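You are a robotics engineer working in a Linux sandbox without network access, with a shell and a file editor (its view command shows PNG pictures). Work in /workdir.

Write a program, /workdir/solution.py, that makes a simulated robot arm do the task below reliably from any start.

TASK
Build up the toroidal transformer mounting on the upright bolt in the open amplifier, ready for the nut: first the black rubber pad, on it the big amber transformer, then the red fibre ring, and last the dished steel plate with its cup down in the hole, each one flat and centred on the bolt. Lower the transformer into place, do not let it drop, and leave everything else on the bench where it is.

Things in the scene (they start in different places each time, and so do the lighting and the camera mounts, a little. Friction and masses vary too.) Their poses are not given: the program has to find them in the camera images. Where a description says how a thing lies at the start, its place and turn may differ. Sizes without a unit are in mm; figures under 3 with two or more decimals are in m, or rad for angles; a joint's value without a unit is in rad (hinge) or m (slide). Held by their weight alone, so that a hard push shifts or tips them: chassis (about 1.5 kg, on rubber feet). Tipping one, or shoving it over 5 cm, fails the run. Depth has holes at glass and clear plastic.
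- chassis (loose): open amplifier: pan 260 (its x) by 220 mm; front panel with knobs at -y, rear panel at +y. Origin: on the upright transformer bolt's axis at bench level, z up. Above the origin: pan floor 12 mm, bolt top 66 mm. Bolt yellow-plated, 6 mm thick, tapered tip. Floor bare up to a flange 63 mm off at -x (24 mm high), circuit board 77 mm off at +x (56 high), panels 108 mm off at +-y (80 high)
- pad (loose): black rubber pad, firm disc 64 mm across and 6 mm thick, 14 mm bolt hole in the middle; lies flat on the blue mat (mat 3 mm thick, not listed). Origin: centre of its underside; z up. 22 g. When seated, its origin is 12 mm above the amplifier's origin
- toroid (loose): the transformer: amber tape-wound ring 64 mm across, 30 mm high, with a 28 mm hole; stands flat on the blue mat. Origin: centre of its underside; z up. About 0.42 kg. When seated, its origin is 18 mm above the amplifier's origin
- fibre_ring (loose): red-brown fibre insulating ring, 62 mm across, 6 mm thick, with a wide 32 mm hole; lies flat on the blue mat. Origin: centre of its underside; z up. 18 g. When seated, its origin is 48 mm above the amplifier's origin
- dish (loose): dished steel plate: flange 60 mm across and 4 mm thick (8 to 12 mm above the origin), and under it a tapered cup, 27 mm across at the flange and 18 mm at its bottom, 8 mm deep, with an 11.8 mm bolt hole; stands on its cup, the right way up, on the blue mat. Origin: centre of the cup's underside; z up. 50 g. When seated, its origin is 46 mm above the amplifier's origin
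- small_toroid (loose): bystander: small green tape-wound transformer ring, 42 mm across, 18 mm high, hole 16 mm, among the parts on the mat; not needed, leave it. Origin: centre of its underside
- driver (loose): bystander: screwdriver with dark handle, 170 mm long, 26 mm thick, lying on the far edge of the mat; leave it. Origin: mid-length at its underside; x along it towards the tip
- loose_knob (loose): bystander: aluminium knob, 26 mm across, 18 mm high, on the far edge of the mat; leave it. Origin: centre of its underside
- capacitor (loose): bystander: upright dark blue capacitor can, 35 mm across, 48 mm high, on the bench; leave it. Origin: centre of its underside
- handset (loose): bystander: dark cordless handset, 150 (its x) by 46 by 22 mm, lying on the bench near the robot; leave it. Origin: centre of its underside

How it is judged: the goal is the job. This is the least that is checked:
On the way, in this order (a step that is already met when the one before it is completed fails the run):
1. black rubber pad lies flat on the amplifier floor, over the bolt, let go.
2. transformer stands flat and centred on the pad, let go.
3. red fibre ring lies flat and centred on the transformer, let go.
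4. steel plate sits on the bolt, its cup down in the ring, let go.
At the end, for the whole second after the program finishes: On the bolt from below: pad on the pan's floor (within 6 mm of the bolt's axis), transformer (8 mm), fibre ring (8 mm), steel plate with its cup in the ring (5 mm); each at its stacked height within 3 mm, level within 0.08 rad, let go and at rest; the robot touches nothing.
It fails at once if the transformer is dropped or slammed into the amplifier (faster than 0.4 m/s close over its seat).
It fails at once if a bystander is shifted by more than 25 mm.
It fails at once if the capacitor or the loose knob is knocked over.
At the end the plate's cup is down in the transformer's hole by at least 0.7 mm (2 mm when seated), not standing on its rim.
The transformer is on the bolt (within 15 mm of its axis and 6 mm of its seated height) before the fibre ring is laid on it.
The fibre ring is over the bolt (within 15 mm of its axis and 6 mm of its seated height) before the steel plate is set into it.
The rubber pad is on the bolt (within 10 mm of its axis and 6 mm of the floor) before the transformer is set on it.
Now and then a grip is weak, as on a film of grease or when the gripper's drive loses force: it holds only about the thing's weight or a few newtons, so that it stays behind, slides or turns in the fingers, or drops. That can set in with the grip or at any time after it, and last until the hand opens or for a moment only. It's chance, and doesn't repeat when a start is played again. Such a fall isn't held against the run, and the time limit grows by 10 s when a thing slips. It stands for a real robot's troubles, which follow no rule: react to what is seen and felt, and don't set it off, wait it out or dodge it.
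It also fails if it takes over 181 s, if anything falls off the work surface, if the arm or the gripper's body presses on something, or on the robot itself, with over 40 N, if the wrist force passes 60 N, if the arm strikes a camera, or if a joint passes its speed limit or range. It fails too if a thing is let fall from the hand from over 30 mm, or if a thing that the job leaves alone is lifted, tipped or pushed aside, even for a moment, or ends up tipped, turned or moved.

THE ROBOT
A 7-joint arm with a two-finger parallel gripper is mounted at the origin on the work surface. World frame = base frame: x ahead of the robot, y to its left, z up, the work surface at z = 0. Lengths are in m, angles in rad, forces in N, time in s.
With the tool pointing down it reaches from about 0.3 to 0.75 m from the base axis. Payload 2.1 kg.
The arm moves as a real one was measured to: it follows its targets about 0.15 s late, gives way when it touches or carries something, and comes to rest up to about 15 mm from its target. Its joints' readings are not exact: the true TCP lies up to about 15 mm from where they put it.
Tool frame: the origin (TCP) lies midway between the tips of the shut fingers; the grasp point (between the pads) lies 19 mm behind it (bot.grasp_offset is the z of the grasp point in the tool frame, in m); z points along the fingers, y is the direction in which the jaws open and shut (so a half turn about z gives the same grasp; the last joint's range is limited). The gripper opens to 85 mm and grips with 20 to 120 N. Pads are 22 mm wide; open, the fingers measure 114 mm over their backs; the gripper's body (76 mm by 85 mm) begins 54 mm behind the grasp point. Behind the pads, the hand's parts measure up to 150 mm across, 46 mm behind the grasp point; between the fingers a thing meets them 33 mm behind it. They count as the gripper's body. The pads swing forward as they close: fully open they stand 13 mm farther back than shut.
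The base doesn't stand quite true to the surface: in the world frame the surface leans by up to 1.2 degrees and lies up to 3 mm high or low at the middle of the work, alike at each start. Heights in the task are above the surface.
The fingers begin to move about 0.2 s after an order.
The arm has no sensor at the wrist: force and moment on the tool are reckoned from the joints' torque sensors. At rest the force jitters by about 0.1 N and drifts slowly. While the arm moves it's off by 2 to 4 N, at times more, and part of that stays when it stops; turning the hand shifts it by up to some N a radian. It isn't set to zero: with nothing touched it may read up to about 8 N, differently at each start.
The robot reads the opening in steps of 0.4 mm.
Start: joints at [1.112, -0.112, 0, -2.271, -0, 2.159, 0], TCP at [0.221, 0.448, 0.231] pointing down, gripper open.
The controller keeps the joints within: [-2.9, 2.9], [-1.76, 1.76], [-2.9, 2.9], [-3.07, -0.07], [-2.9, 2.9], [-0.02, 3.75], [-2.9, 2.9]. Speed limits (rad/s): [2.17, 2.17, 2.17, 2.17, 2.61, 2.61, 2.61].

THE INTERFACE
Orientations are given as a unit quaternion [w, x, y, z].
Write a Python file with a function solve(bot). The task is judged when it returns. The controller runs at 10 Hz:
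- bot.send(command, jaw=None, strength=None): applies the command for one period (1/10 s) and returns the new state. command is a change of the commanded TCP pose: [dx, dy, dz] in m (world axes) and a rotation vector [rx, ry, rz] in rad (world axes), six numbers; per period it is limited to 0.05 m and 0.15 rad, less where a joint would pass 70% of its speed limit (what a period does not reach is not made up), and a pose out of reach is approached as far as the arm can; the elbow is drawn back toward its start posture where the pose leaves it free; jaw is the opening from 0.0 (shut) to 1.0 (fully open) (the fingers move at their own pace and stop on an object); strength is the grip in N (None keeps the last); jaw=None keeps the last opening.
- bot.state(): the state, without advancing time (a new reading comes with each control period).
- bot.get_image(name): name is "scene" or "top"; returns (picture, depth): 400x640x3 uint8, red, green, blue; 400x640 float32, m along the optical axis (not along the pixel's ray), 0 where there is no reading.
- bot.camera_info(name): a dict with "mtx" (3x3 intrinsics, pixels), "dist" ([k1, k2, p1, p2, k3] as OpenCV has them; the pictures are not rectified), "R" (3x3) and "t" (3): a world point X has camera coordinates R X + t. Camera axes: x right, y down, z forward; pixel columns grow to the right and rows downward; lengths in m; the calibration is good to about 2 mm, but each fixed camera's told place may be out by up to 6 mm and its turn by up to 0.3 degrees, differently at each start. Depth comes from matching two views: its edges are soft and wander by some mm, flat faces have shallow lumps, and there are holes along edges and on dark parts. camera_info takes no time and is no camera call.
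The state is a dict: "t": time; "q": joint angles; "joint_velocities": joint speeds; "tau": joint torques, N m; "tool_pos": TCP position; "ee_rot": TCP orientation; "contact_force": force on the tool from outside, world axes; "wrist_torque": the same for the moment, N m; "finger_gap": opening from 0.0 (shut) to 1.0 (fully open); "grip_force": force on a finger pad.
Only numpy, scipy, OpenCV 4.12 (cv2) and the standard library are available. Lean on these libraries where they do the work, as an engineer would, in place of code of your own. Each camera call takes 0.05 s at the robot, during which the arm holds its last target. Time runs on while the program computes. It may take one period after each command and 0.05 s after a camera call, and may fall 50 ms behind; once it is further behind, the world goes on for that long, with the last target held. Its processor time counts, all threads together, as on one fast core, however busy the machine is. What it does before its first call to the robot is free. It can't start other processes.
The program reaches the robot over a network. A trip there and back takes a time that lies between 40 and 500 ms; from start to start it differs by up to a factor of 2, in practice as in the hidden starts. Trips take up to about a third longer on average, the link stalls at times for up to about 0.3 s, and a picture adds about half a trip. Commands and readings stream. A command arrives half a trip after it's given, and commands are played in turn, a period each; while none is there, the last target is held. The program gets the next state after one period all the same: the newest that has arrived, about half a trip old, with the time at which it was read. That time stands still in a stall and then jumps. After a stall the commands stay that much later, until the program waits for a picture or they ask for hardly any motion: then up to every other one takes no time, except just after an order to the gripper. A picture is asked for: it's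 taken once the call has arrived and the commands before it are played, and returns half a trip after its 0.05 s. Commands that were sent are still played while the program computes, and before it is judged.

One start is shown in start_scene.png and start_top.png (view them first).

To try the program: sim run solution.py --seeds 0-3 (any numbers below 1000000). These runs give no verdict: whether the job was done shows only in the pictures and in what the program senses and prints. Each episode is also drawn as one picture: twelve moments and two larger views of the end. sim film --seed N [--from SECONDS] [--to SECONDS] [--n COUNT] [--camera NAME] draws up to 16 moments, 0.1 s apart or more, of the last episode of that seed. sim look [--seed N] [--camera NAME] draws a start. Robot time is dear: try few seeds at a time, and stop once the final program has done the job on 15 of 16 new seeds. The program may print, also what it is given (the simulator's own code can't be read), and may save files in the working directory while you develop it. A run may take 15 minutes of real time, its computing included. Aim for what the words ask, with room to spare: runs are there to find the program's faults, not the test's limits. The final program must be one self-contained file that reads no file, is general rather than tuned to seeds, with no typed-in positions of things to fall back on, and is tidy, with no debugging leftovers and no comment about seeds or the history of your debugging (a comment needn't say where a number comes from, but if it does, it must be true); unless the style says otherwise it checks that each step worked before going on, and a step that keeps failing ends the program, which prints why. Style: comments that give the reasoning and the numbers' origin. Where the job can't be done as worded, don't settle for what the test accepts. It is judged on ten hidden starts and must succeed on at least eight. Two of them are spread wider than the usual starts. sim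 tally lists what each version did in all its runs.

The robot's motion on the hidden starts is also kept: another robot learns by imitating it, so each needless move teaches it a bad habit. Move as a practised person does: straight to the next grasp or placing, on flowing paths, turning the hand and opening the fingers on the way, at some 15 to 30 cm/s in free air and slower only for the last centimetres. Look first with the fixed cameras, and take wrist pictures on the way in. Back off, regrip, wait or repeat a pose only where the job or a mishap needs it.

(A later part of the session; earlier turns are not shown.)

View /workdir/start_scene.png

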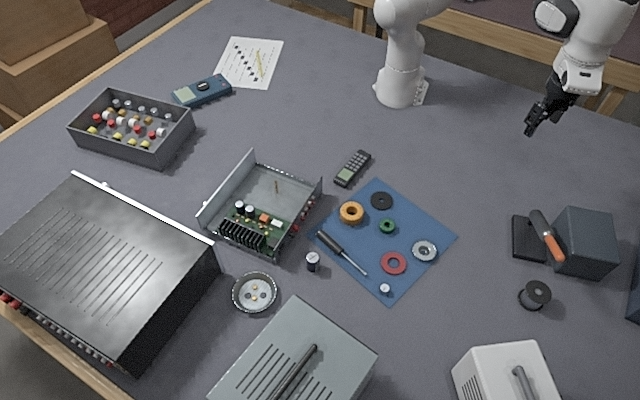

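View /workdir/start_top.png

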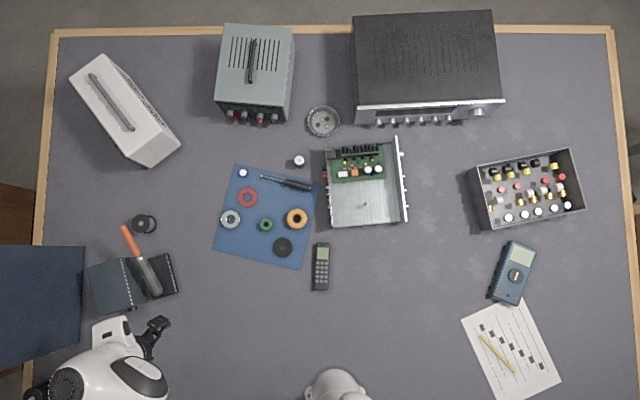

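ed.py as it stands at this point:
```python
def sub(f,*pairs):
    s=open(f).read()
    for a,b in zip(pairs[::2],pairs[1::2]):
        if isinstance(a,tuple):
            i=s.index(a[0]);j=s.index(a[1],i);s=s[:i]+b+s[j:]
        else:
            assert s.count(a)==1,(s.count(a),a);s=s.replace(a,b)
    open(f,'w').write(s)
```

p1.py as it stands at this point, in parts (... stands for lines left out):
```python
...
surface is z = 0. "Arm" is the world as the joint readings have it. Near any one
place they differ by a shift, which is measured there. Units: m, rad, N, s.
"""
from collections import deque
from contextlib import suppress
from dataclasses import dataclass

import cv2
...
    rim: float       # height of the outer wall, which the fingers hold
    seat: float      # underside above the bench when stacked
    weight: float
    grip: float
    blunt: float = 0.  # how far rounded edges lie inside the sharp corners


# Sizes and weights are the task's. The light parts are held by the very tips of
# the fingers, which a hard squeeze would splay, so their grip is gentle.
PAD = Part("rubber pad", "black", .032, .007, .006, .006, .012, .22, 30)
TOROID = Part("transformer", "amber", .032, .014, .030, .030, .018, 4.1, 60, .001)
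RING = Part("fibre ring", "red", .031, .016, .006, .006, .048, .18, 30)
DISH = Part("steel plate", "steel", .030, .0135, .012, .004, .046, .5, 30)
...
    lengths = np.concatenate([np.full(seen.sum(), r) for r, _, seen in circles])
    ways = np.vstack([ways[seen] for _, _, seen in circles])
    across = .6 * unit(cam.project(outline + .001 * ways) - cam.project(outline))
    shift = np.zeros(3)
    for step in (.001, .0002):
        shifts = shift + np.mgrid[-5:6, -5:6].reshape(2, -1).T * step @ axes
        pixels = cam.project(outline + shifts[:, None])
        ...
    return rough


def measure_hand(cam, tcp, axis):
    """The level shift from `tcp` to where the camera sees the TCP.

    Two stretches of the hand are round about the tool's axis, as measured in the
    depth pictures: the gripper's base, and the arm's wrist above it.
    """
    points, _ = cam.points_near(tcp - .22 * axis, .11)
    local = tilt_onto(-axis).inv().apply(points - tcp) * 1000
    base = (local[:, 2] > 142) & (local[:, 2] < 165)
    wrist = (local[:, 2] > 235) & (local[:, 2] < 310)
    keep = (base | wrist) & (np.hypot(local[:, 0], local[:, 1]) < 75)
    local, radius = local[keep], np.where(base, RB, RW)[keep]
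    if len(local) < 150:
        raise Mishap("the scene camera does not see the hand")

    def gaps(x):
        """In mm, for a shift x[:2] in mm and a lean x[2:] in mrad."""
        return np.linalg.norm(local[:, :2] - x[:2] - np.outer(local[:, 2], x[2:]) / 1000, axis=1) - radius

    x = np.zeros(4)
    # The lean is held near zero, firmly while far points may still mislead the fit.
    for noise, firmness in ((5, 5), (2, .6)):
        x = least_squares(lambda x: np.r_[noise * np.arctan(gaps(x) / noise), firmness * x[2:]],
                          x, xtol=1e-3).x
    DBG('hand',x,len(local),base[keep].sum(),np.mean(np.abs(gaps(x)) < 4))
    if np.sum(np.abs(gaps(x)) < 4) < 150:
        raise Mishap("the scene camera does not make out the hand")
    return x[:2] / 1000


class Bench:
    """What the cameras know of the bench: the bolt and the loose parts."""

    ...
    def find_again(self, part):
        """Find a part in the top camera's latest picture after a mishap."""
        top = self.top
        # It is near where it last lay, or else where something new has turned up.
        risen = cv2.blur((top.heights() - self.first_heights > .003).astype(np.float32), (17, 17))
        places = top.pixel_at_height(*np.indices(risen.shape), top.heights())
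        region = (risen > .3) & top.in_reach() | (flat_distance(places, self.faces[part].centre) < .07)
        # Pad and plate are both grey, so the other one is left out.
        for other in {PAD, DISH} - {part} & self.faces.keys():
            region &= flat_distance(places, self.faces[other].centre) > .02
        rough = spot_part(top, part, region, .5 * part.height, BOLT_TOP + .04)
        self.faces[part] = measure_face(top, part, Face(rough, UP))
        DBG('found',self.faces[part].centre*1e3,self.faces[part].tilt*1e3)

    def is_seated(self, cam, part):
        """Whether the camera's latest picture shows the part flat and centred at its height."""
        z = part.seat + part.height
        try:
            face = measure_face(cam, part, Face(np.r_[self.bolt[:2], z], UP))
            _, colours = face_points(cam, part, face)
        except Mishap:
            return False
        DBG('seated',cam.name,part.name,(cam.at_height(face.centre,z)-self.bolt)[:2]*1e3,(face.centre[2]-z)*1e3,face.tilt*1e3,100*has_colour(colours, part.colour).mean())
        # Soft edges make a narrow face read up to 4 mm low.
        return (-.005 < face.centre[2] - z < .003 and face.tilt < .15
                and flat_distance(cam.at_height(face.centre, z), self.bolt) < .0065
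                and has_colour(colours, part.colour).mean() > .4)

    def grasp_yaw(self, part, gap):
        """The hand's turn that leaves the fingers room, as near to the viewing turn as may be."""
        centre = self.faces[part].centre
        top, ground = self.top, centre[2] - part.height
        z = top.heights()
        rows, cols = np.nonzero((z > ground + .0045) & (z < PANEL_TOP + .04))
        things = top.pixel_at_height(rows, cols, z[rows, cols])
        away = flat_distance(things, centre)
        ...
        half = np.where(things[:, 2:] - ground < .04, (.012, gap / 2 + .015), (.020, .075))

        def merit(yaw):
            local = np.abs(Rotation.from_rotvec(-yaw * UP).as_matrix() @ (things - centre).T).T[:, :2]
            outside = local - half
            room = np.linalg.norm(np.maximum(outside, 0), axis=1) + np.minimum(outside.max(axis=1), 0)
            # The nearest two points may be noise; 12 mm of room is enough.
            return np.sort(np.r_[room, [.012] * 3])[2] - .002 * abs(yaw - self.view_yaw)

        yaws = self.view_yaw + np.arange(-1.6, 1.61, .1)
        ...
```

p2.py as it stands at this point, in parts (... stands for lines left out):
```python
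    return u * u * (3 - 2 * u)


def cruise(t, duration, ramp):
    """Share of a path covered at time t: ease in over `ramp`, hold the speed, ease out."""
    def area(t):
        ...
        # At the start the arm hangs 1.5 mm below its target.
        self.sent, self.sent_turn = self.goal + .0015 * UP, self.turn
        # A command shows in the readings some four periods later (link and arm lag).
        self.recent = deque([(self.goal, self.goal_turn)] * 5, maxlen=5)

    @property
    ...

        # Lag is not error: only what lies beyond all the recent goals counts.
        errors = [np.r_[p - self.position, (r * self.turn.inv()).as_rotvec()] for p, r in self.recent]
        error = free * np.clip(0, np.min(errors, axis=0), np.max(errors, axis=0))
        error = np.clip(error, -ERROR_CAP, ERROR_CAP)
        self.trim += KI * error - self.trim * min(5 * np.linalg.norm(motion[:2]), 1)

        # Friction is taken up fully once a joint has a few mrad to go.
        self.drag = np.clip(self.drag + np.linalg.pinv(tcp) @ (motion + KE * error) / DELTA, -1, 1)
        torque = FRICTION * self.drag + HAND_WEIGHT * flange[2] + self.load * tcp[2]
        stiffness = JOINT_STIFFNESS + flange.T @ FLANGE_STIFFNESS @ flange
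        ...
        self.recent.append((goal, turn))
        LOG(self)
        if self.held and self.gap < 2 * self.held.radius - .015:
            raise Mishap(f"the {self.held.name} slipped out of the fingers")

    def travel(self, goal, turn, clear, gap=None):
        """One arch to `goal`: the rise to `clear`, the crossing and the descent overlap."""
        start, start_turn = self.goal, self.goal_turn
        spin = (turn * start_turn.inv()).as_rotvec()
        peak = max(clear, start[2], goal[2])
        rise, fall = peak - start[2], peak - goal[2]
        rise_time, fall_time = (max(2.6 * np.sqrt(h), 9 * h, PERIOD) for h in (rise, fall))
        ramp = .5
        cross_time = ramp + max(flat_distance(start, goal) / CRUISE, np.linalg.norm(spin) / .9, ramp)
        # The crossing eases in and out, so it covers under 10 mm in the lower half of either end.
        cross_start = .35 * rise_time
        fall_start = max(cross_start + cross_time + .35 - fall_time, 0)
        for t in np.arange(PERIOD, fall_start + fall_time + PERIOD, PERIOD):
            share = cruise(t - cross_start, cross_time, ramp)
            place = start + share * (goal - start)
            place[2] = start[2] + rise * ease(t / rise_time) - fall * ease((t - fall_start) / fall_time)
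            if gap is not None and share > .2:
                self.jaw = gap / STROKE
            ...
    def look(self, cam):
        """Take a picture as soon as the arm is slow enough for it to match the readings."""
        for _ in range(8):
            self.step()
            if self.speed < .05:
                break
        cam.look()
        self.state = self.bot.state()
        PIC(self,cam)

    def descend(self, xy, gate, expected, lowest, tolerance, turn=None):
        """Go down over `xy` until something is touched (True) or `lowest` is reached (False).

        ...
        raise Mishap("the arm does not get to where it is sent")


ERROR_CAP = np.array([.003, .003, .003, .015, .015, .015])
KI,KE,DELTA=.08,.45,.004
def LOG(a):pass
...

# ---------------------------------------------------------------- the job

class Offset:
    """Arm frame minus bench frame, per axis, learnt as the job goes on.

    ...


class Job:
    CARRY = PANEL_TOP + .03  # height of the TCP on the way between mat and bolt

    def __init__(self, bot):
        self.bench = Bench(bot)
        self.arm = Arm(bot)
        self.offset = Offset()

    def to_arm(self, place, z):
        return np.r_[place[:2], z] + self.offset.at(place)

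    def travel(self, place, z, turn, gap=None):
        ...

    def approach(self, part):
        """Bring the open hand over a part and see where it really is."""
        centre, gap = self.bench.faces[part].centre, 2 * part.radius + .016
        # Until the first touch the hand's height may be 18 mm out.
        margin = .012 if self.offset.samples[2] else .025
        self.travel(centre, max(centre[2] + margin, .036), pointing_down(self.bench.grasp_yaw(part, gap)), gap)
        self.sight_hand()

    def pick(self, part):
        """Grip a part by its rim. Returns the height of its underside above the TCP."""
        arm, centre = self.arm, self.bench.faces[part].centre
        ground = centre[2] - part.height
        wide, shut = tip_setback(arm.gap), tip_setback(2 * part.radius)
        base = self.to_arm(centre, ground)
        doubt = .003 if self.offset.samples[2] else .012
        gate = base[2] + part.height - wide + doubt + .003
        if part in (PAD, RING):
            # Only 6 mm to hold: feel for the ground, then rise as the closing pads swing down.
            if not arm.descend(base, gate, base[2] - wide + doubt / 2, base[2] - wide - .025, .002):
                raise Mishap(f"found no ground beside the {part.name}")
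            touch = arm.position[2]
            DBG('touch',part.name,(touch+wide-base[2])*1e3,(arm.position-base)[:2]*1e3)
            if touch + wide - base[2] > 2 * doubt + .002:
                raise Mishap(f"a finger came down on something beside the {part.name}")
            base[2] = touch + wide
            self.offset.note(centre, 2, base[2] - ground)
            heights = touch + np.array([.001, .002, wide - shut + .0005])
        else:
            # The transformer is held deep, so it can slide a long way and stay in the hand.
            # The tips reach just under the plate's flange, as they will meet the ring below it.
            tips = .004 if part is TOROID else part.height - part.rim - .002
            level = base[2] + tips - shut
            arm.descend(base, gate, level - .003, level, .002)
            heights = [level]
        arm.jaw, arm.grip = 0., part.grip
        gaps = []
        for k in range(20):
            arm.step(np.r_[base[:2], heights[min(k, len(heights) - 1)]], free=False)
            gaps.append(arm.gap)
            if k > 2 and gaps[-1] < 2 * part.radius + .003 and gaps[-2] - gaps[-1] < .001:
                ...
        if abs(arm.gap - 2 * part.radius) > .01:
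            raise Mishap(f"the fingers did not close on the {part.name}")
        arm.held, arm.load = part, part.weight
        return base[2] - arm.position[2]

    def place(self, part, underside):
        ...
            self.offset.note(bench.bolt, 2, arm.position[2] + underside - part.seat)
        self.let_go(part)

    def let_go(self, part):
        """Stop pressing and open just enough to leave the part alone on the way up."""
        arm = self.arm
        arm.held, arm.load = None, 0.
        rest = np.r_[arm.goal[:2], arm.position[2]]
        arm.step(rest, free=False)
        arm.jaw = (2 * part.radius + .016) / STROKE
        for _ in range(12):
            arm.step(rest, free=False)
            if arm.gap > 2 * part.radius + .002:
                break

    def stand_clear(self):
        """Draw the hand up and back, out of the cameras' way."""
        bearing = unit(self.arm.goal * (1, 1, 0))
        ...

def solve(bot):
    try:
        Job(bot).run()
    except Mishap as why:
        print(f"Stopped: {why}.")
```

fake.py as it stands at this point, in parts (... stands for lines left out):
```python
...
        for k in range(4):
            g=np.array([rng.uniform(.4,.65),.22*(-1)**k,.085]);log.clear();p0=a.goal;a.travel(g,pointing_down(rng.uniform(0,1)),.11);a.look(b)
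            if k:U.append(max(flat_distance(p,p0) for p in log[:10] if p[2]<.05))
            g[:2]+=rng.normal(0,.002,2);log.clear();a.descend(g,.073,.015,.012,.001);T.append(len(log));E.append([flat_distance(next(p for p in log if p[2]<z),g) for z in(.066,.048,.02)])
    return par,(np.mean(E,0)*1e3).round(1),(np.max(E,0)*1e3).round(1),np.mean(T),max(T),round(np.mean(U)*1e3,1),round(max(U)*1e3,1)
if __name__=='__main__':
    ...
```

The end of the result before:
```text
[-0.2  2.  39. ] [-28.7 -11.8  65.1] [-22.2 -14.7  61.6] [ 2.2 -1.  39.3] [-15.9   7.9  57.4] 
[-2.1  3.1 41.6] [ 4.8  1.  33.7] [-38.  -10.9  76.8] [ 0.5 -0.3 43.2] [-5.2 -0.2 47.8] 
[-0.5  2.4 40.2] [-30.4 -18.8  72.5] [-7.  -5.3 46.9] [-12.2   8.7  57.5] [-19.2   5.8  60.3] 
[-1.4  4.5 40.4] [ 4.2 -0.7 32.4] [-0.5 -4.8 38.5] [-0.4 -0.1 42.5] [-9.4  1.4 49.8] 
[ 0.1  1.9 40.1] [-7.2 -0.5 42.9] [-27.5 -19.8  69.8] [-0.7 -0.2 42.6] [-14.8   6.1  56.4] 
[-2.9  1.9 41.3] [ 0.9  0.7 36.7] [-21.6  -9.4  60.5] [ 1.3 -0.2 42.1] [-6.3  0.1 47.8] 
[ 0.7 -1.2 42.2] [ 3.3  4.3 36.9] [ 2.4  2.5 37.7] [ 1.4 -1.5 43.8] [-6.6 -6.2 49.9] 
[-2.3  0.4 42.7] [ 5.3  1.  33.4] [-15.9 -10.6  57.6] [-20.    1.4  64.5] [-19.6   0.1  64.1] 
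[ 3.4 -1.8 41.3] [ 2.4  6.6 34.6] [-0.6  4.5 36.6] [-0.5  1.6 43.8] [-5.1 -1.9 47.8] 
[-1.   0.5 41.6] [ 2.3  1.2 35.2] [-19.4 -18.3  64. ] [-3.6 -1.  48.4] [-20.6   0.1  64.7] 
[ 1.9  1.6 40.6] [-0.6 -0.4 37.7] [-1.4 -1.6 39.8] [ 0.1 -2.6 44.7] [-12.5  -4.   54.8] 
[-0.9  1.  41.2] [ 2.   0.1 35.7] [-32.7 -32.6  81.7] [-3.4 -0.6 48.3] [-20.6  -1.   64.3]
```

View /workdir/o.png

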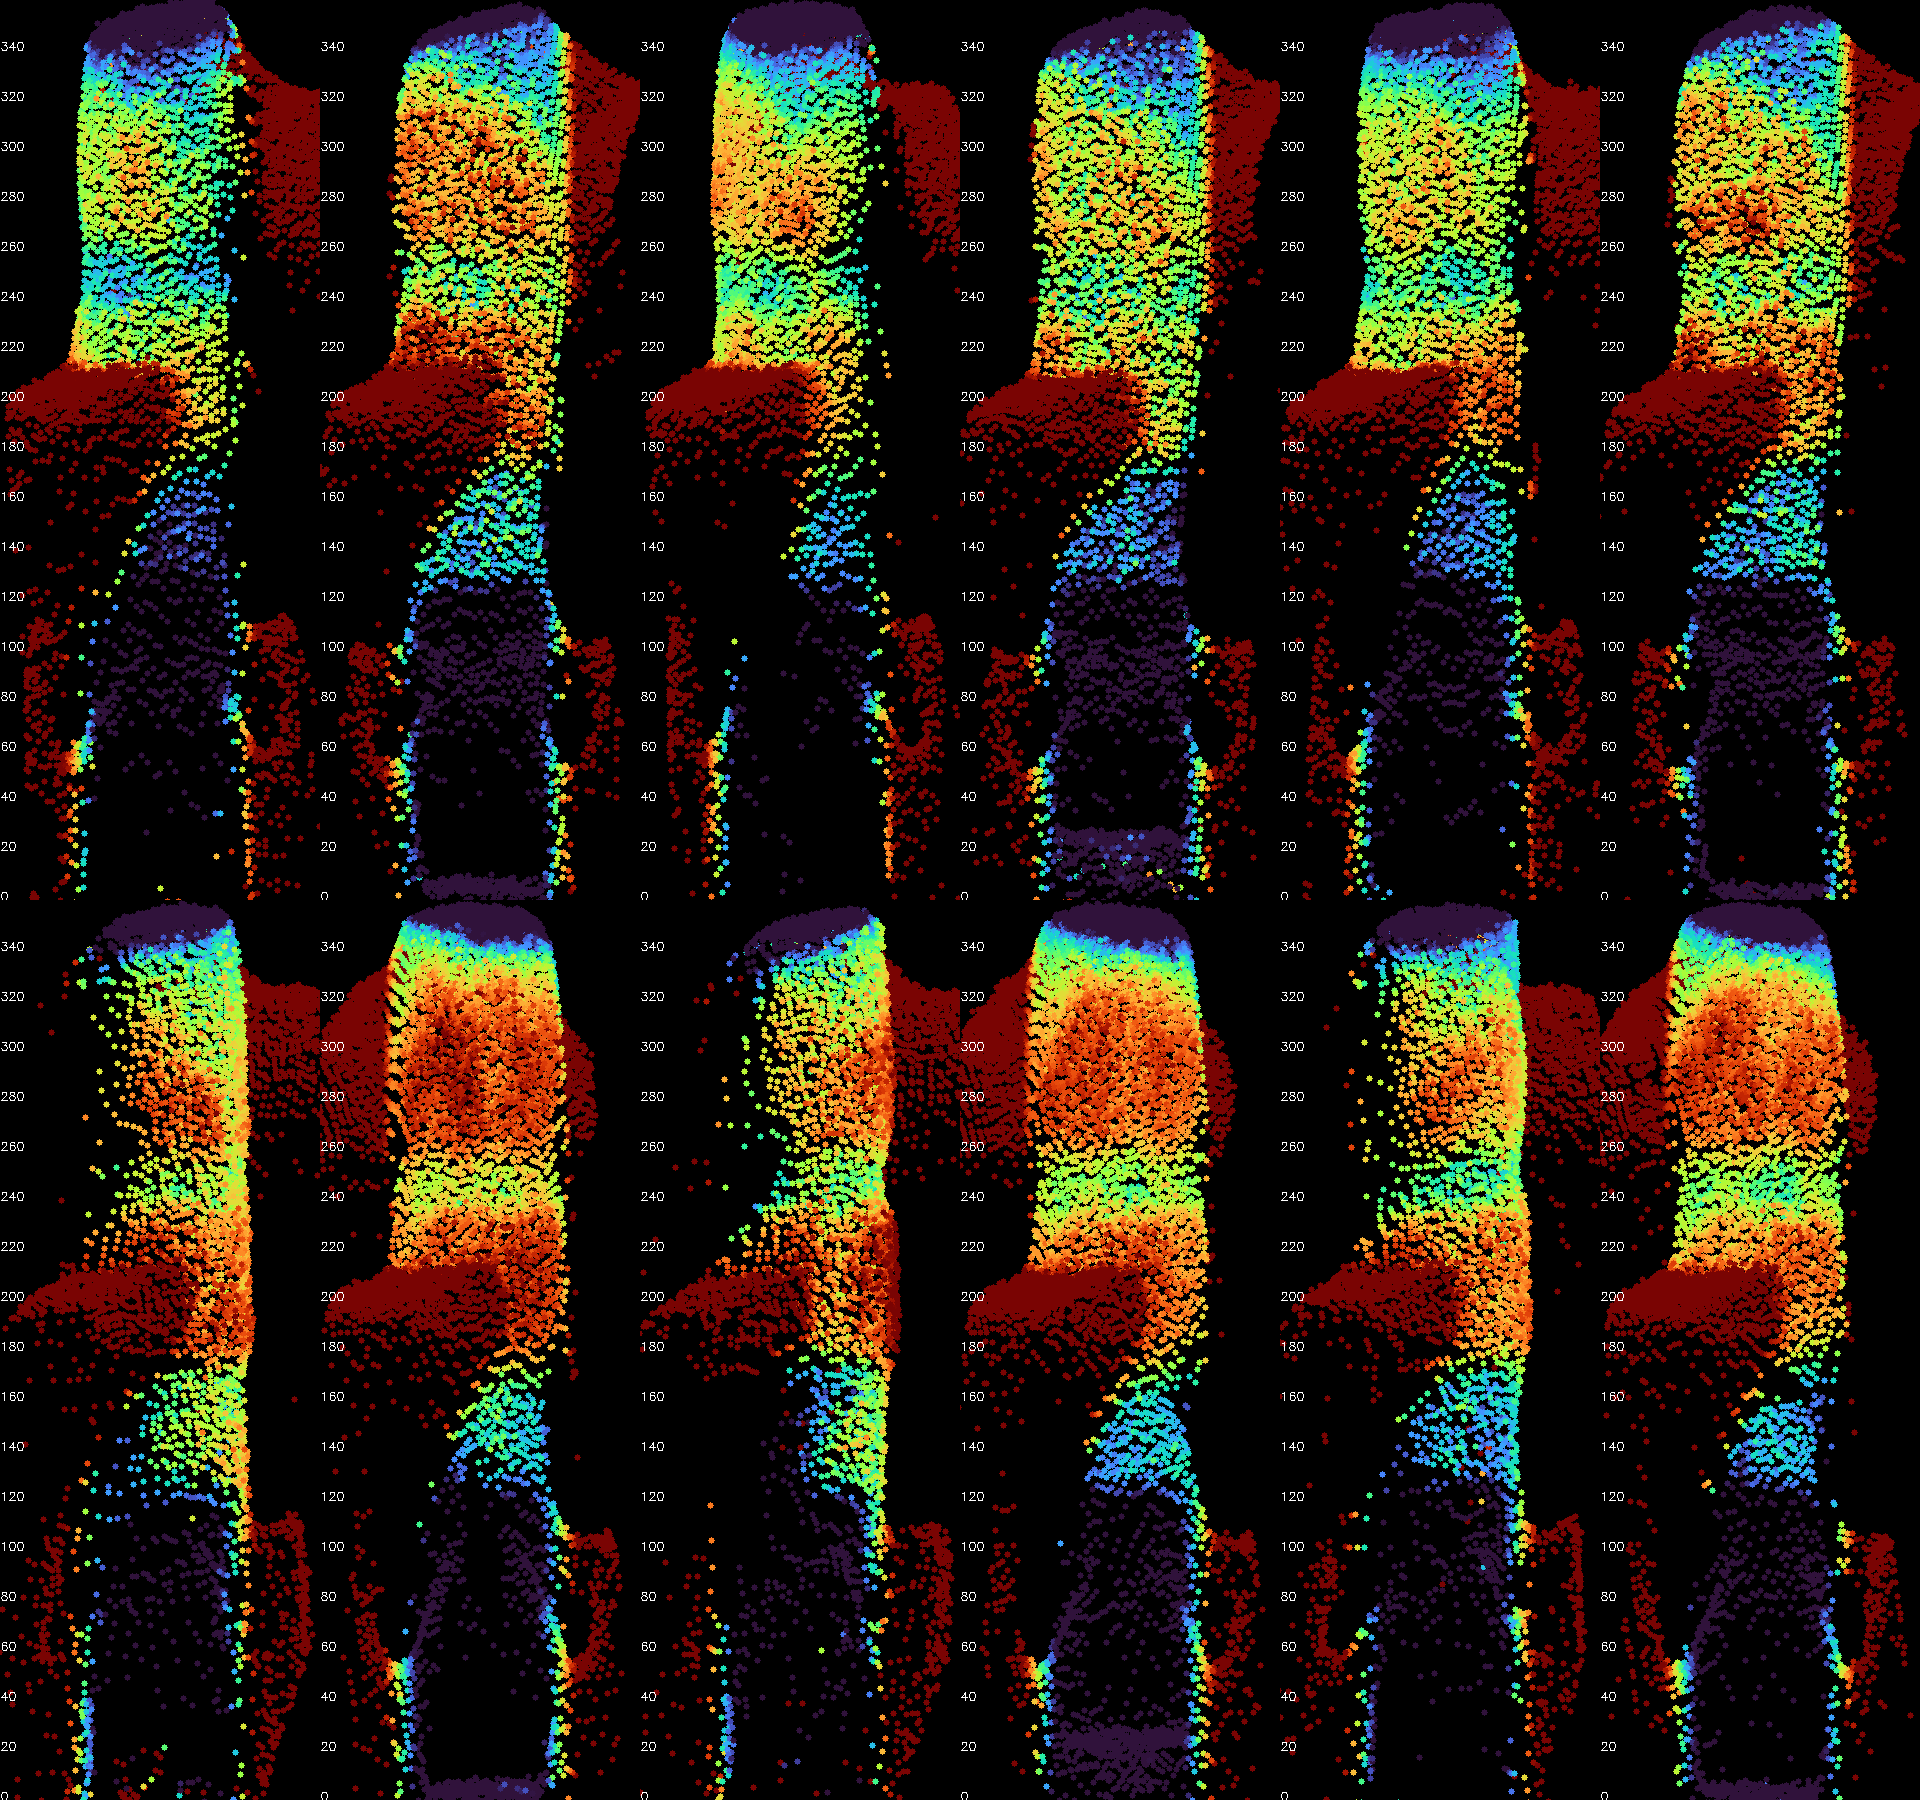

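```bash
cd /workdir; cat > e5.py <<'E'
from ed import sub
sub('p1.py',
'    grip: float\n','    grip: float\n    dip: float       # how much too low the soft-edged depth reads the face in the hand\n',
'.22, 30)','.22, 30, 0.)','4.1, 60, .001)','4.1, 60, .003, .001)','.18, 30)','.18, 30, .002)','.5, 30)','.5, 30, .003)',
'    shift = np.zeros(3)\n','''    # Stretches hidden by something nearer, such as the hand, get no say.
    ranges = np.nan_to_num((cam.xyz - cam.origin) @ cam.R[2], nan=9.)
    nearest = sample(cv2.erode(ranges, np.ones((3, 3))), cam.project(outline))
    lengths = lengths * (nearest > (outline - cam.origin) @ cam.R[2] - .02)
    shift = np.zeros(3)
''',
('def measure_hand','class Bench'),'''def measure_hand(cam, tcp, axis):
    """The level shift from `tcp` to where the camera sees the TCP.

    Two stretches of the hand are round about the tool's axis: the gripper's base
    and the neck of the wrist. Their heights and radii were read off depth pictures.
    """
    points, _ = cam.points_near(tcp - .2 * axis, .09)
    local = tilt_onto(-axis).inv().apply(points - tcp)
    base, neck = np.abs(local[:, 2] - .150) < .010, np.abs(local[:, 2] - .243) < .014
    keep = (base | neck) & (np.hypot(local[:, 0], local[:, 1]) < .075)
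    local, radius = local[keep], np.where(base, .0375, .0412)[keep]
    if len(local) < 120:
        raise Mishap("the scene camera does not see the hand")

    def gaps(shift):
        """In mm, for a shift in mm."""
        return 1000 * (flat_distance(local, shift / 1000) - radius)

    shift = least_squares(gaps, np.zeros(2), loss="soft_l1").x
    shift = least_squares(gaps, shift, loss="arctan", f_scale=3).x
    DBG('hand',shift,len(local),base[keep].sum(),np.sum(np.abs(gaps(shift)) < 4))
    if np.sum(np.abs(gaps(shift)) < 4) < 120:
        raise Mishap("the scene camera does not make out the hand")
    return shift / 1000


''',
('        # It is near where it last lay','    def is_seated'),'''        # It is near where it last lay, or else where something new has turned up.
        z = top.heights()
        risen = cv2.blur((z - self.first_heights > .003).astype(np.float32), (17, 17)) > .3
        places = top.pixel_at_height(*np.indices(z.shape), z)
        region = (risen & top.in_reach()) | (flat_distance(places, self.faces[part].centre) < .04)
        face = measure_face(top, part, Face(spot_part(top, part, region, .003, BOLT_TOP + .04), UP))
        # What it lies on gives its height better than its own narrow face does.
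        around = np.abs(flat_distance(places, face.centre) - part.radius - .014) < .006
        ground = part.seat if flat_distance(face.centre, self.bolt) < .015 else np.median(z[around])
        DBG('found',face.centre*1e3,face.tilt*1e3,ground*1e3)
        if part is DISH and ground < .016 and face.centre[2] - ground < .006:
            raise Mishap("the steel plate lies upside down")
        if abs(face.centre[2] - ground - part.height) < .004:
            face = Face(top.at_height(face.centre, ground + part.height), UP)
        self.faces[part], self.vacated = face, []

    def see_at(self, cam, part, centre):
        """The part's face, if the latest picture shows it lying flat at about `centre`."""
        try:
            face = measure_face(cam, part, Face(centre, UP))
            _, colours = face_points(cam, part, face)
        except Mishap:
            return None
        DBG('see',cam.name,part.name,(cam.at_height(face.centre,centre[2])-centre)[:2]*1e3,(face.centre[2]-centre[2])*1e3,face.tilt*1e3,100*has_colour(colours, part.colour).mean())
        # Soft edges make a narrow face read up to 4 mm low.
        if (-.0045 < face.centre[2] - centre[2] < .003 and face.tilt < .15
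                and has_colour(colours, part.colour).mean() > .6):
            return Face(cam.at_height(face.centre, centre[2]), UP)
        return None

''',
('    def is_seated','    def grasp_yaw'),'''    def is_seated(self, cam, part):
        """Whether the latest picture shows the part flat, centred and at its stacked height."""
        face = self.see_at(cam, part, np.r_[self.bolt[:2], part.seat + part.height])
        if face is None:
            return False
        self.faces[part] = face
        # The cup's 18 mm bottom misses the transformer's 28 mm hole if they are 5 mm apart.
        if part is DISH and flat_distance(face.centre, self.faces[TOROID].centre) > .005:
            return False
        return flat_distance(face.centre, self.bolt) < (.0045 if part is TOROID else .006)

    def target(self, part):
        """Where a part's axis belongs: on the bolt, leaning to the transformer if it rests on that."""
        if part in (PAD, TOROID):
            return self.bolt[:2]
        return self.bolt[:2] + .4 * (self.faces[TOROID].centre - self.bolt)[:2]

''',
'        centre = self.faces[part].centre\n        top,','        face = self.faces[part]\n        centre = face.centre\n        top,',
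'''            return np.sort(np.r_[room, [.012] * 3])[2] - .002 * abs(yaw - self.view_yaw)''',
'''            room = np.sort(np.r_[room, [.012] * 3])[2]
            # A leaning part is best taken across its level diameter.
            askew = abs(face.normal @ (-np.sin(yaw), np.cos(yaw), 0))
            return room - .002 * abs(yaw - self.view_yaw) - .05 * askew''',
'np.abs(Rotation.from_rotvec(-yaw * UP).as_matrix() @ (things - centre).T).T[:, :2]','np.abs((things - centre) @ Rotation.from_rotvec(yaw * UP).as_matrix())[:, :2]')
sub('p2.py',
'def cruise(','''def land(u):
    """Like ease, with a long soft end, so that the springy arm arrives without ringing."""
    u = np.clip(u, 0, 1)
    return 1 - (1 - u) ** 4 * (1 + 4 * u)


def cruise(''',
'(motion + KE * error)','(motion + KE * error * (1, 1, 0, 1, 1, 1))',
'        rise_time, fall_time = (max(2.6 * np.sqrt(h), 9 * h, PERIOD) for h in (rise, fall))\n','        rise_time, fall_time = max(2.6 * np.sqrt(rise), PERIOD), .7 + 5 * fall\n',
'cross_start + cross_time + .35 - fall_time','cross_start + cross_time - .3 - 5 * max(peak - clear, 0)',
'        for t in np.arange(PERIOD, fall_start + fall_time + PERIOD, PERIOD):','        end = max(cross_start + cross_time, rise_time, (fall_start + fall_time) * (fall > 0))\n        for t in np.arange(PERIOD, end + PERIOD, PERIOD):',
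'ease((t - fall_start)','land((t - fall_start)',
'''            self.step()
            if self.speed < .05:
                break
''','''            if self.speed < .04 and np.linalg.norm(self.position - self.goal) < .01:
                break
            self.step()
''',
('    def descend','ERROR_CAP = '),'''    def descend(self, xy, gate, tolerance, due, lowest):
        """Go down over `xy` until something is touched (True) or `lowest` is reached (False).

        The height `gate` is passed only once the TCP is within `tolerance` of xy.
        The speed falls to a creep by the height `due`, where contact is expected.
        """
        start = self.goal
        slide_time = .2 + flat_distance(start, xy) / .04
        forces = deque([self.state["contact_force"][2]], maxlen=10)
        z, speed, lined_up, arrived = start[2], 0., False, 0
        for t in np.arange(PERIOD, 15, PERIOD):
            # The tolerance widens with time, so friction cannot hold the job up for long.
            lined_up |= flat_distance(self.position, xy) < tolerance * max(1, t + .3)
            speed = min(speed + .02, .06, max(3 * (z - due), CREEP))
            if not lined_up:
                speed = min(speed, max(2.5 * (z - gate), 0))
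            z = max(z - speed * PERIOD, lowest)
            self.step(np.r_[start[:2] + ease(t / slide_time) * (xy[:2] - start[:2]), z])
            force, height = self.state["contact_force"][2], self.position[2]
            # A touch well before it is due has to be plainer to be believed.
            needed = TOUCH_FORCE if height < due + .008 else 1.7 * TOUCH_FORCE
            if force - np.median(forces) > needed and self.speed < .6 * max(speed, CREEP):
                return True
            forces.append(force)
            arrived += z <= lowest
            if arrived and (height < lowest + .004 or arrived > 10):
                return height > lowest + .008
        raise Mishap("the arm does not get to where it is sent")


''',
'self.recent = deque','self.read_at = self.state["t"]\n        self.recent = deque',
'        error = free * np.clip','        fresh, self.read_at = self.state["t"] > self.read_at, self.state["t"]\n        error = (free and fresh) * np.clip',
('    def pick','        arm.jaw, arm.grip'),'''    def pick(self, part):
        """Grip a part by its rim, and note the height of its underside above the TCP."""
        arm, face = self.arm, self.bench.faces[part]
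        ground = face.centre[2] - part.height
        wide, shut = tip_setback(arm.gap), tip_setback(2 * part.radius)
        base = self.to_arm(face.centre, ground)
        doubt = .003 if self.offset.samples[2] else .012
        gate = base[2] + part.height - wide + doubt + .003
        if part in (PAD, RING) and ground < .02 and not face.tilt:
            # Only 6 mm to hold: feel for the ground, then rise as the closing pads swing down.
            if not arm.descend(base, gate, .0025, base[2] - wide + doubt / 2, base[2] - wide - .03):
                raise Mishap(f"found no ground beside the {part.name}")
            touch = arm.position[2]
            DBG('touch',part.name,(touch+wide-base[2])*1e3,(arm.position-base)[:2]*1e3)
            if touch + wide - base[2] > 2 * doubt + .002:
                raise Mishap(f"a finger came down on something beside the {part.name}")
            base[2] = touch + wide
            self.offset.note(face.centre, 2, base[2] - ground)
            level = base[2] - shut - .001
            arm.step(np.r_[base[:2], touch + .001], free=False)
        else:
            # The transformer is held deep, so it can slide a long way and stay in the hand.
            # The tips reach just under the plate's flange, as they will meet the ring below it.
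            tips = {TOROID: .008, DISH: .0065}.get(part, .001) - .01 * face.tilt
            level = base[2] + tips - shut
            if arm.descend(base, gate, .0025, level, level) and arm.position[2] > level + part.rim / 2:
                raise Mishap(f"a finger came down on something beside the {part.name}")
''',
'heights[min(k, len(heights) - 1)]','level',
('        return base[2] - arm.position[2]','    def let_go'),'''        self.underside = base[2] - arm.position[2]

    def sight_held(self, part):
        """Take a scene picture and measure the face of the part in the hand."""
        arm, scene = self.arm, self.bench.scene
        self.sight_hand()
        expected = arm.position - self.offset.at(arm.position) + (self.underside + part.height) * UP
        face = measure_held(scene, part, expected, arm.turn.apply([0, 1, 0]))
        z = face.centre[2] + part.dip
        DBG('held',part.name,(scene.at_height(face.centre,expected[2])-expected)[:2]*1e3,(z-expected[2])*1e3,face.tilt*1e3)
        # Once the pan has been touched the joints give the height better than the
        # depth does, unless the part has moved in the fingers.
        if part is not PAD and abs(z - expected[2]) < .0035:
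            z = .7 * expected[2] + .3 * z
        return Face(scene.at_height(face.centre, z), face.normal)

    def place(self, part):
        """Carry the held part over the bolt, line it up by sight, lower it and let go."""
        arm, bench = self.arm, self.bench
        self.travel(bench.bolt, BOLT_TOP + .016 - self.underside, pointing_down(bench.view_yaw))
        bench.vacated.append(bench.faces[part].centre)
        face = self.sight_held(part)
        if face.tilt > .2:
            # It sits askew in the fingers: level it as far as the amplifier's walls allow.
            righting = -tilt_onto(face.normal).as_rotvec() * min(1, .35 / face.tilt)
            arm.travel(arm.goal + .005 * UP, Rotation.from_rotvec(righting) * arm.goal_turn)
            face = self.sight_held(part)
        along = np.array([np.cos(bench.view_yaw), np.sin(bench.view_yaw), 0])
        # Should the bolt be missed, it is most likely along the line of sight.
        for nudge in (0, .003, -.003):
            if nudge:
                arm.travel(np.r_[seat[:2], over_tip + .016], arm.goal_turn)
                face = self.sight_held(part)
            middle = face.centre - face.normal * part.height / 2
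            seat = arm.position + np.r_[bench.target(part), part.seat + part.height / 2] - middle + nudge * along
            over_tip = seat[2] + BOLT_TOP - part.seat
            tolerance = .0013 if part in (PAD, DISH) else .004  # narrow holes and wide ones
            DBG('move',(seat-arm.position)[:2]*1e3)
            touched = arm.descend(seat, over_tip + .004, tolerance, seat[2] + .002, seat[2] - .015)
            short = arm.position[2] - seat[2]
            DBG('down',touched,(arm.position-seat)*1e3,arm.state['t'])
            # Fingertips or a leaning rim may land first; the bolt's tip stops it 20 mm short or more.
            if short < .012:
                break
        else:
            raise Mishap(f"the {part.name} does not go over the bolt")
        pan_offset = arm.position[2] + self.underside - part.seat
        if part is PAD and touched and abs(short) < .003 and abs(pan_offset - self.offset.at(seat)[2]) < .008:
            self.offset.note(bench.bolt, 2, pan_offset)
        self.let_go(part)

''',
'def travel(self, goal, turn, clear, gap=None):','def travel(self, goal, turn, clear=0., gap=None):',
('    def stand_clear','def solve'),'''    def rise(self, gap=None):
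        """Go straight up, far enough for the scene camera to see under the hand."""
        self.arm.travel(np.r_[self.arm.goal[:2], self.CARRY + .03], self.arm.goal_turn, gap=gap)

    def seated(self, part):
        """Check the stack in the last scene picture, and failing that from the top."""
        if self.bench.is_seated(self.bench.scene, part):
            return True
        top = copy(self.bench.top)  # the picture without the arm in it is kept for planning grasps
        self.arm.look(top)
        return self.bench.is_seated(top, part)

    def recover(self, part):
        """Empty the hand and find out where the part is now. True if it is in its seat."""
        arm, bench = self.arm, self.bench
        last = bench.faces[part].centre
        if arm.held:
            with suppress(Mishap):  # if it slips on the way back, the hand is empty as well
                rest = self.to_arm(last, last[2] - part.height - self.underside)
                self.travel(last, last[2] + .035, self.grasp_turn)
                arm.descend(rest, rest[2] + .02, .004, rest[2] + .01, rest[2] - .015)
                self.let_go(part)
        self.rise(2 * part.radius + SPARE_GAP)
        arm.look(bench.scene)
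        if bench.is_seated(bench.scene, part):
            return True
        face = bench.see_at(bench.scene, part, last)
        if face is not None and flat_distance(face.centre, last) < .008:
            bench.faces[part] = face
            return False
        # Look from above: first with the hand drawn in, then with the arm right out of the way.
        for retreat in (.3 * unit(arm.goal * (1, 1, 0)) + .2 * UP, self.home):
            arm.travel(retreat, pointing_down(bench.view_yaw))
            arm.look(bench.top)
            if bench.is_seated(bench.top, part):
                return True
            try:
                bench.find_again(part)
                return False
            except Mishap:
                if retreat is self.home:
                    raise

    def run(self):
        """Stack the parts. Each placing is checked in the picture taken before the next grasp."""
        done, checked, mishaps = 0, 0, Counter()
        while checked < len(PARTS):
            try:
                if done < len(PARTS):
                    self.approach(PARTS[done])
                else:
                    self.rise()
                    self.arm.look(self.bench.scene)
                if checked < done and not self.seated(PARTS[checked]):
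                    raise Mishap(f"the {PARTS[checked].name} is not seen in its seat")
                checked = done
                if done < len(PARTS):
                    self.pick(PARTS[done])
                    self.place(PARTS[done])
                    done += 1
            except Mishap as why:
                part = PARTS[checked]
                print(f"At {self.arm.state['t']:.1f} s: {why}.")
                mishaps[part] += 1
                if self.recover(part):
                    checked += 1
                elif mishaps[part] == self.TRIES:
                    raise Mishap(f"{why}, at the last of {self.TRIES} tries") from None
                done = checked


''',
'        Job(bot).run()\n','        Job(bot).run()\n        print("The stack is ready for the nut.")\n',
'        self.offset = Offset()\n','        self.offset = Offset()\n        self.home = self.arm.position\n        self.grasp_turn = self.underside = None\n',
'mat and bolt\n','mat and bolt\n    TRIES = 4\n',
'2 * part.radius + .016\n','2 * part.radius + SPARE_GAP\n','(2 * part.radius + .016) /','(2 * part.radius + SPARE_GAP) /',
'class Offset:','SPARE_GAP = .016  # the jaws open this much wider than a part: 8 mm of room each side\n\n\nclass Offset:',
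'        self.travel(centre, max(centre[2] + margin, .036), pointing_down(self.bench.grasp_yaw(part, gap)), gap)','        self.grasp_turn = pointing_down(self.bench.grasp_yaw(part, gap))\n        self.travel(centre, max(centre[2] + margin, .032), self.grasp_turn, gap)',
'''            raise Mishap(f"the {self.held.name} slipped''','''            lost, self.held, self.load = self.held, None, 0.
            raise Mishap(f"the {lost.name} slipped''')
sub('p1.py','from collections import deque','from collections import Counter, deque','from dataclasses','from copy import copy\nfrom dataclasses')
E
python3 e5.py;cat p1.py p2.py dbg.py > dev.py; python3 -c "
import fake;print(fake.trial((.08,.45,.004)))" 2>&1 | tail -1; sed -i 's/a.descend(g,.073,.015,.012,.001)/a.descend(g,.073,.0013,.015,.010)/' fake.py; OMP_NUM_THREADS=1 python3 fake.py && sim run dev.py --seeds 2-4
```

```text
((0.08, 0.45, 0.004), array([1.4, 1.1, 1.2]), array([3. , 2.1, 2.3]), np.float64(23.0625), 24, np.float64(2.8), np.float64(4.9))
(0.05, 0, 0.003) [1.8 1.6 2. ] [3.  2.4 3.2] 27.4375 43 2.6 5.1
(0.05, 0.2, 0.003) [1.3 1.3 1.4] [3.5 2.4 2.2] 24.5625 30 1.8 3.8
(0.05, 0.4, 0.003) [1.1 1.  1.1] [2.7 1.8 2.5] 24.5625 29 2.0 3.6
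(0.05, 0.8, 0.003) [1.5 1.3 1.2] [2.7 3.1 2.6] 24.125 28 2.1 3.6
(0.05, 0.4, 0.006) [1.1 1.3 1.2] [3.3 2.6 2.4] 23.625 29 2.0 3.8
(0.05, 0.8, 0.006) [1.  1.1 1.1] [2.4 2.6 2.2] 24.0 29 2.2 4.1
(0.12, 0, 0.003) [1.6 1.4 2.1] [3.4 2.5 3.8] 25.5 33 2.6 6.0
(0.12, 0.2, 0.003) [1.6 1.4 1.3] [5.1 3.  2.3] 23.3125 26 2.2 4.2
(0.12, 0.4, 0.003) [1.2 1.1 1. ] [3.  2.2 1.8] 23.6875 29 2.3 4.4
(0.12, 0.8, 0.003) [1.4 1.4 1.3] [2.6 3.5 1.6] 23.3125 26 2.5 4.4
(0.12, 0.4, 0.006) [1.4 1.3 1. ] [3.1 2.6 1.8] 23.3125 30 2.2 5.0
(0.12, 0.8, 0.006) [1.  1.4 1.1] [2.4 2.9 1.9] 23.0 25 2.6 4.8
(0.2, 0, 0.003) [1.7 1.4 2. ] [3.  3.4 3.3] 24.25 30 2.5 5.7
(0.2, 0.2, 0.003) [2.1 1.6 1.3] [5.  2.9 2.2] 22.75 26 2.5 4.4
(0.2, 0.4, 0.003) [1.5 1.5 1.1] [3.3 3.5 2.1] 22.8125 30 2.7 4.3
(0.2, 0.8, 0.003) [1.5 1.4 1.5] [3.  3.8 3.8] 23.6875 30 2.7 4.5
(0.2, 0.4, 0.006) [1.6 1.4 1.3] [2.7 2.5 2.6] 23.0 27 2.6 4.6
(0.2, 0.8, 0.006) [1.5 1.5 1.2] [3.4 3.4 2.7] 24.0625 32 2.6 5.1
seed 2: ran (51.21 s, 0.39 s of it while the program computed)
  peaks (forces smoothed over 0.04 s; joint_speed as a share of its limit): {'wrist_N': 14.35, 'joint_speed': 0.36}
  printed:
    match [3.  1.8 1.8 1.  3.  1.8]
    bolt [485.2 -97.7  39. ] 3.7 -0.6
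    hand [-7.2  2.6] 425 58 407
    touch rubber pad 6.7 [-0.4  1.6]
    grip 61.0 32.5 tips 0.8 [-0.5 -1.4]
    hand [-1.1  0.8] 541 144 499
    held rubber pad [-1.3  3.5] -1.6 0.0
    move [ 3.3 -4.5]
    down True [ 0.8 -0.1 -0.8] 12.7
    hand [-0.8  1. ] 498 18 472
    see scene rubber pad [0.8 2.6] 0.1 0.0 93.8
    grip 65.2 0.3 tips 4.6 [ 1.5 -2.1]
    hand [ 0.3 -0.8] 553 139 520
    held transformer [0.1 4.2] -0.1 0.0
    move [-4.  -3.7]
    down True [-0.4 -0.8  2.1] 24.8
    hand [-0.  -0.9] 467 66 441
    see scene transformer [4.8 5.6] -0.6 0.0 100.0
    see top transformer [1.  3.4] -0.4 0.0 100.0
    touch fibre ring -1.5 [0.9 0.3]
    grip 59.9 32.4 tips 1.2 [ 1.7 -2.1]
    hand [0.6 0.8] 564 145 528
    held fibre ring [-3.7  3.3] 2.2 0.0
    move [-0.5 -3.1]
    down True [ 2.  -1.6 -0.2] 36.3
    hand [-0.1  0.1] 470 42 431
    see scene fibre ring [1.8 1.6] -2.4 0.0 100.0
    grip 57.1 31.8 tips 3.6 [-0.3  0.8]
    hand [ 0.4 -0.4] 556 145 520
    held steel plate [-1.6  6. ] 1.4 0.0
    move [ 0.3 -4.3]
    down True [1.  0.2 5.1] 47.5
    see scene steel plate [1.2 3.8] -1.9 0.0 100.0
    The stack is ready for the nut.
    data/r590732.pkl 49.775
seed 3: ran (48.97 s, 0.46 s of it while the program computed)
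  peaks (forces smoothed over 0.04 s; joint_speed as a share of its limit): {'wrist_N': 19.54, 'joint_speed': 0.53}
  printed:
    match [ 1.8  1.   0.2  0.8  0.  -0.6]
    bolt [416.8 270.4  39. ] -0.1 -0.4
    hand [0.1 0.3] 419 123 388
    touch rubber pad 7.2 [ 1.4 -1.4]
    grip 60.6 32.5 tips 1.3 [2.3 0.5]
    hand [-2.  -2.2] 589 150 553
    held rubber pad [-5.9  1.9] 1.4 0.0
    move [ 4.  -1.7]
    down True [-0.2 -0.1  0.7] 12.9
    hand [-0.3  1.2] 505 149 446
    see scene rubber pad [ 0.8 -1.8] 1.0 0.0 97.1
    grip 62.4 67.2 tips 5.9 [ 3.5 -0.9]
    hand [-0.6 -0.6] 612 150 569
    held transformer [-2.6  2. ] 0.9 0.0
    move [ 0.3 -4.3]
    down True [-0.5  0.3  1.1] 23.7
    hand [ 0.4 -0.5] 515 144 480
    see scene transformer [-1.8 -0.6] -0.4 0.0 100.0
    touch fibre ring 0.6 [ 1.3 -1.7]
    grip 58.9 32.2 tips 1.4 [1.2 1. ]
    hand [ 0.3 -0.6] 594 139 556
    held fibre ring [-2.9  3.4] 1.7 0.0
    move [-0.4 -3.9]
    down True [0.7 1.2 0.7] 34.6
    hand [ 0.5 -0.8] 467 145 436
    see scene fibre ring [-1.6 -1.4] 1.3 0.0 100.0
    grip 57.5 31.9 tips 3.6 [-0.1 -1. ]
    hand [-0.1  0.1] 599 158 574
    held steel plate [-3.7  3.4] 1.4 0.0
    move [ 0.3 -5.5]
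    down True [0.5 0.5 5. ] 45.5
    see scene steel plate [-1.4 -1.8] -1.6 0.0 100.0
    The stack is ready for the nut.
    data/r201021.pkl 47.5333
seed 4: ran (76.59 s, 0.46 s of it while the program computed)
  peaks (forces smoothed over 0.04 s; joint_speed as a share of its limit): {'wrist_N': 29.21, 'joint_speed': 0.38}
  printed:
    match [ 1.4  2.4  1.2  1.6 -0.4  1.8]
    bolt [ 474.3 -121.7   39. ] 5.8 0.1
    hand [-9.4 -0.1] 455 31 416
    touch rubber pad 6.0 [-0.4 -0.2]
    grip 61.0 33.0 tips 1.0 [-1.8  0.1]
    hand [ 0.5 -1.8] 519 139 483
    held rubber pad [-0.8  2.9] -2.9 0.0
    move [ 1.2 -1. ]
    down True [-1.6 -1.2 -0.9] 13.0
    hand [ 0.8 -2.2] 531 99 500
    see scene rubber pad [-0.2  4.2] -0.1 0.0 100.0
    grip 61.3 66.7 tips 4.8 [-1.3  1.6]
    hand [1.1 2. ] 544 153 499
    held transformer [12.7 21.5] -2.1 0.0
    move [-15.8 -19.3]
    down True [ 0.1 -2.  46.3] 25.2
    hand [1.6 2. ] 522 143 478
    held transformer [16.1 20.8] -1.9 0.0
    move [0.6 1.2]
    down True [-0.1  0.4 46.6] 27.7
    hand [1.3 1.2] 524 153 490
    held transformer [18.6 14.5] -1.4 0.0
    move [-6.3  1.4]
    down True [-0.8 -1.2 46.4] 30.7
    At 30.7 s: the transformer does not go over the bolt.
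    see scene transformer [1. 2.] -2.0 0.0 100.0
    hand [ 0.1 -1.6] 554 116 525
    grip 61.0 69.2 tips 4.4 [2.  2.5]
    hand [-0.3 -1.4] 543 143 501
    held transformer [-3.1  3. ] 0.9 0.0
    move [-0.3 -0.6]
    down True [ 0.3 -0.7  1.4] 49.2
    hand [1.7 0.2] 493 73 456
    see scene transformer [-0.2  1. ] -2.2 0.0 100.0
    touch fibre ring -0.7 [ 0.2 -0.6]
    grip 58.9 33.8 tips 0.1 [-0.2 -1.7]
    hand [-0.3 -0.8] 526 139 494
    held fibre ring [-1.6  2.2] 0.2 0.0
    move [ 0.3 -3. ]
    down True [ 1.1 -1.6  0.5] 61.0
    hand [ 1.7 -1.1] 438 67 396
    see scene fibre ring [-1.   2.6] -1.1 0.0 100.0
    grip 56.8 31.8 tips 4.3 [1.  1.6]
    hand [0.4 0.6] 541 146 503
    held steel plate [-2.6  7.3] -1.3 0.0
    move [ 1.4 -5.2]
    down True [0.6 0.7 3.1] 72.6
    see scene steel plate [-0.2 -0.2] -2.5 0.0 100.0
    The stack is ready for the nut.
    data/r390954.pkl 75.125
seed 2 drawn, picture: /workdir/pics/film_14_2.png
seed 3 drawn, picture: /workdir/pics/film_14_3.png
seed 4 drawn, picture: /workdir/pics/film_14_4.png
3 run
```

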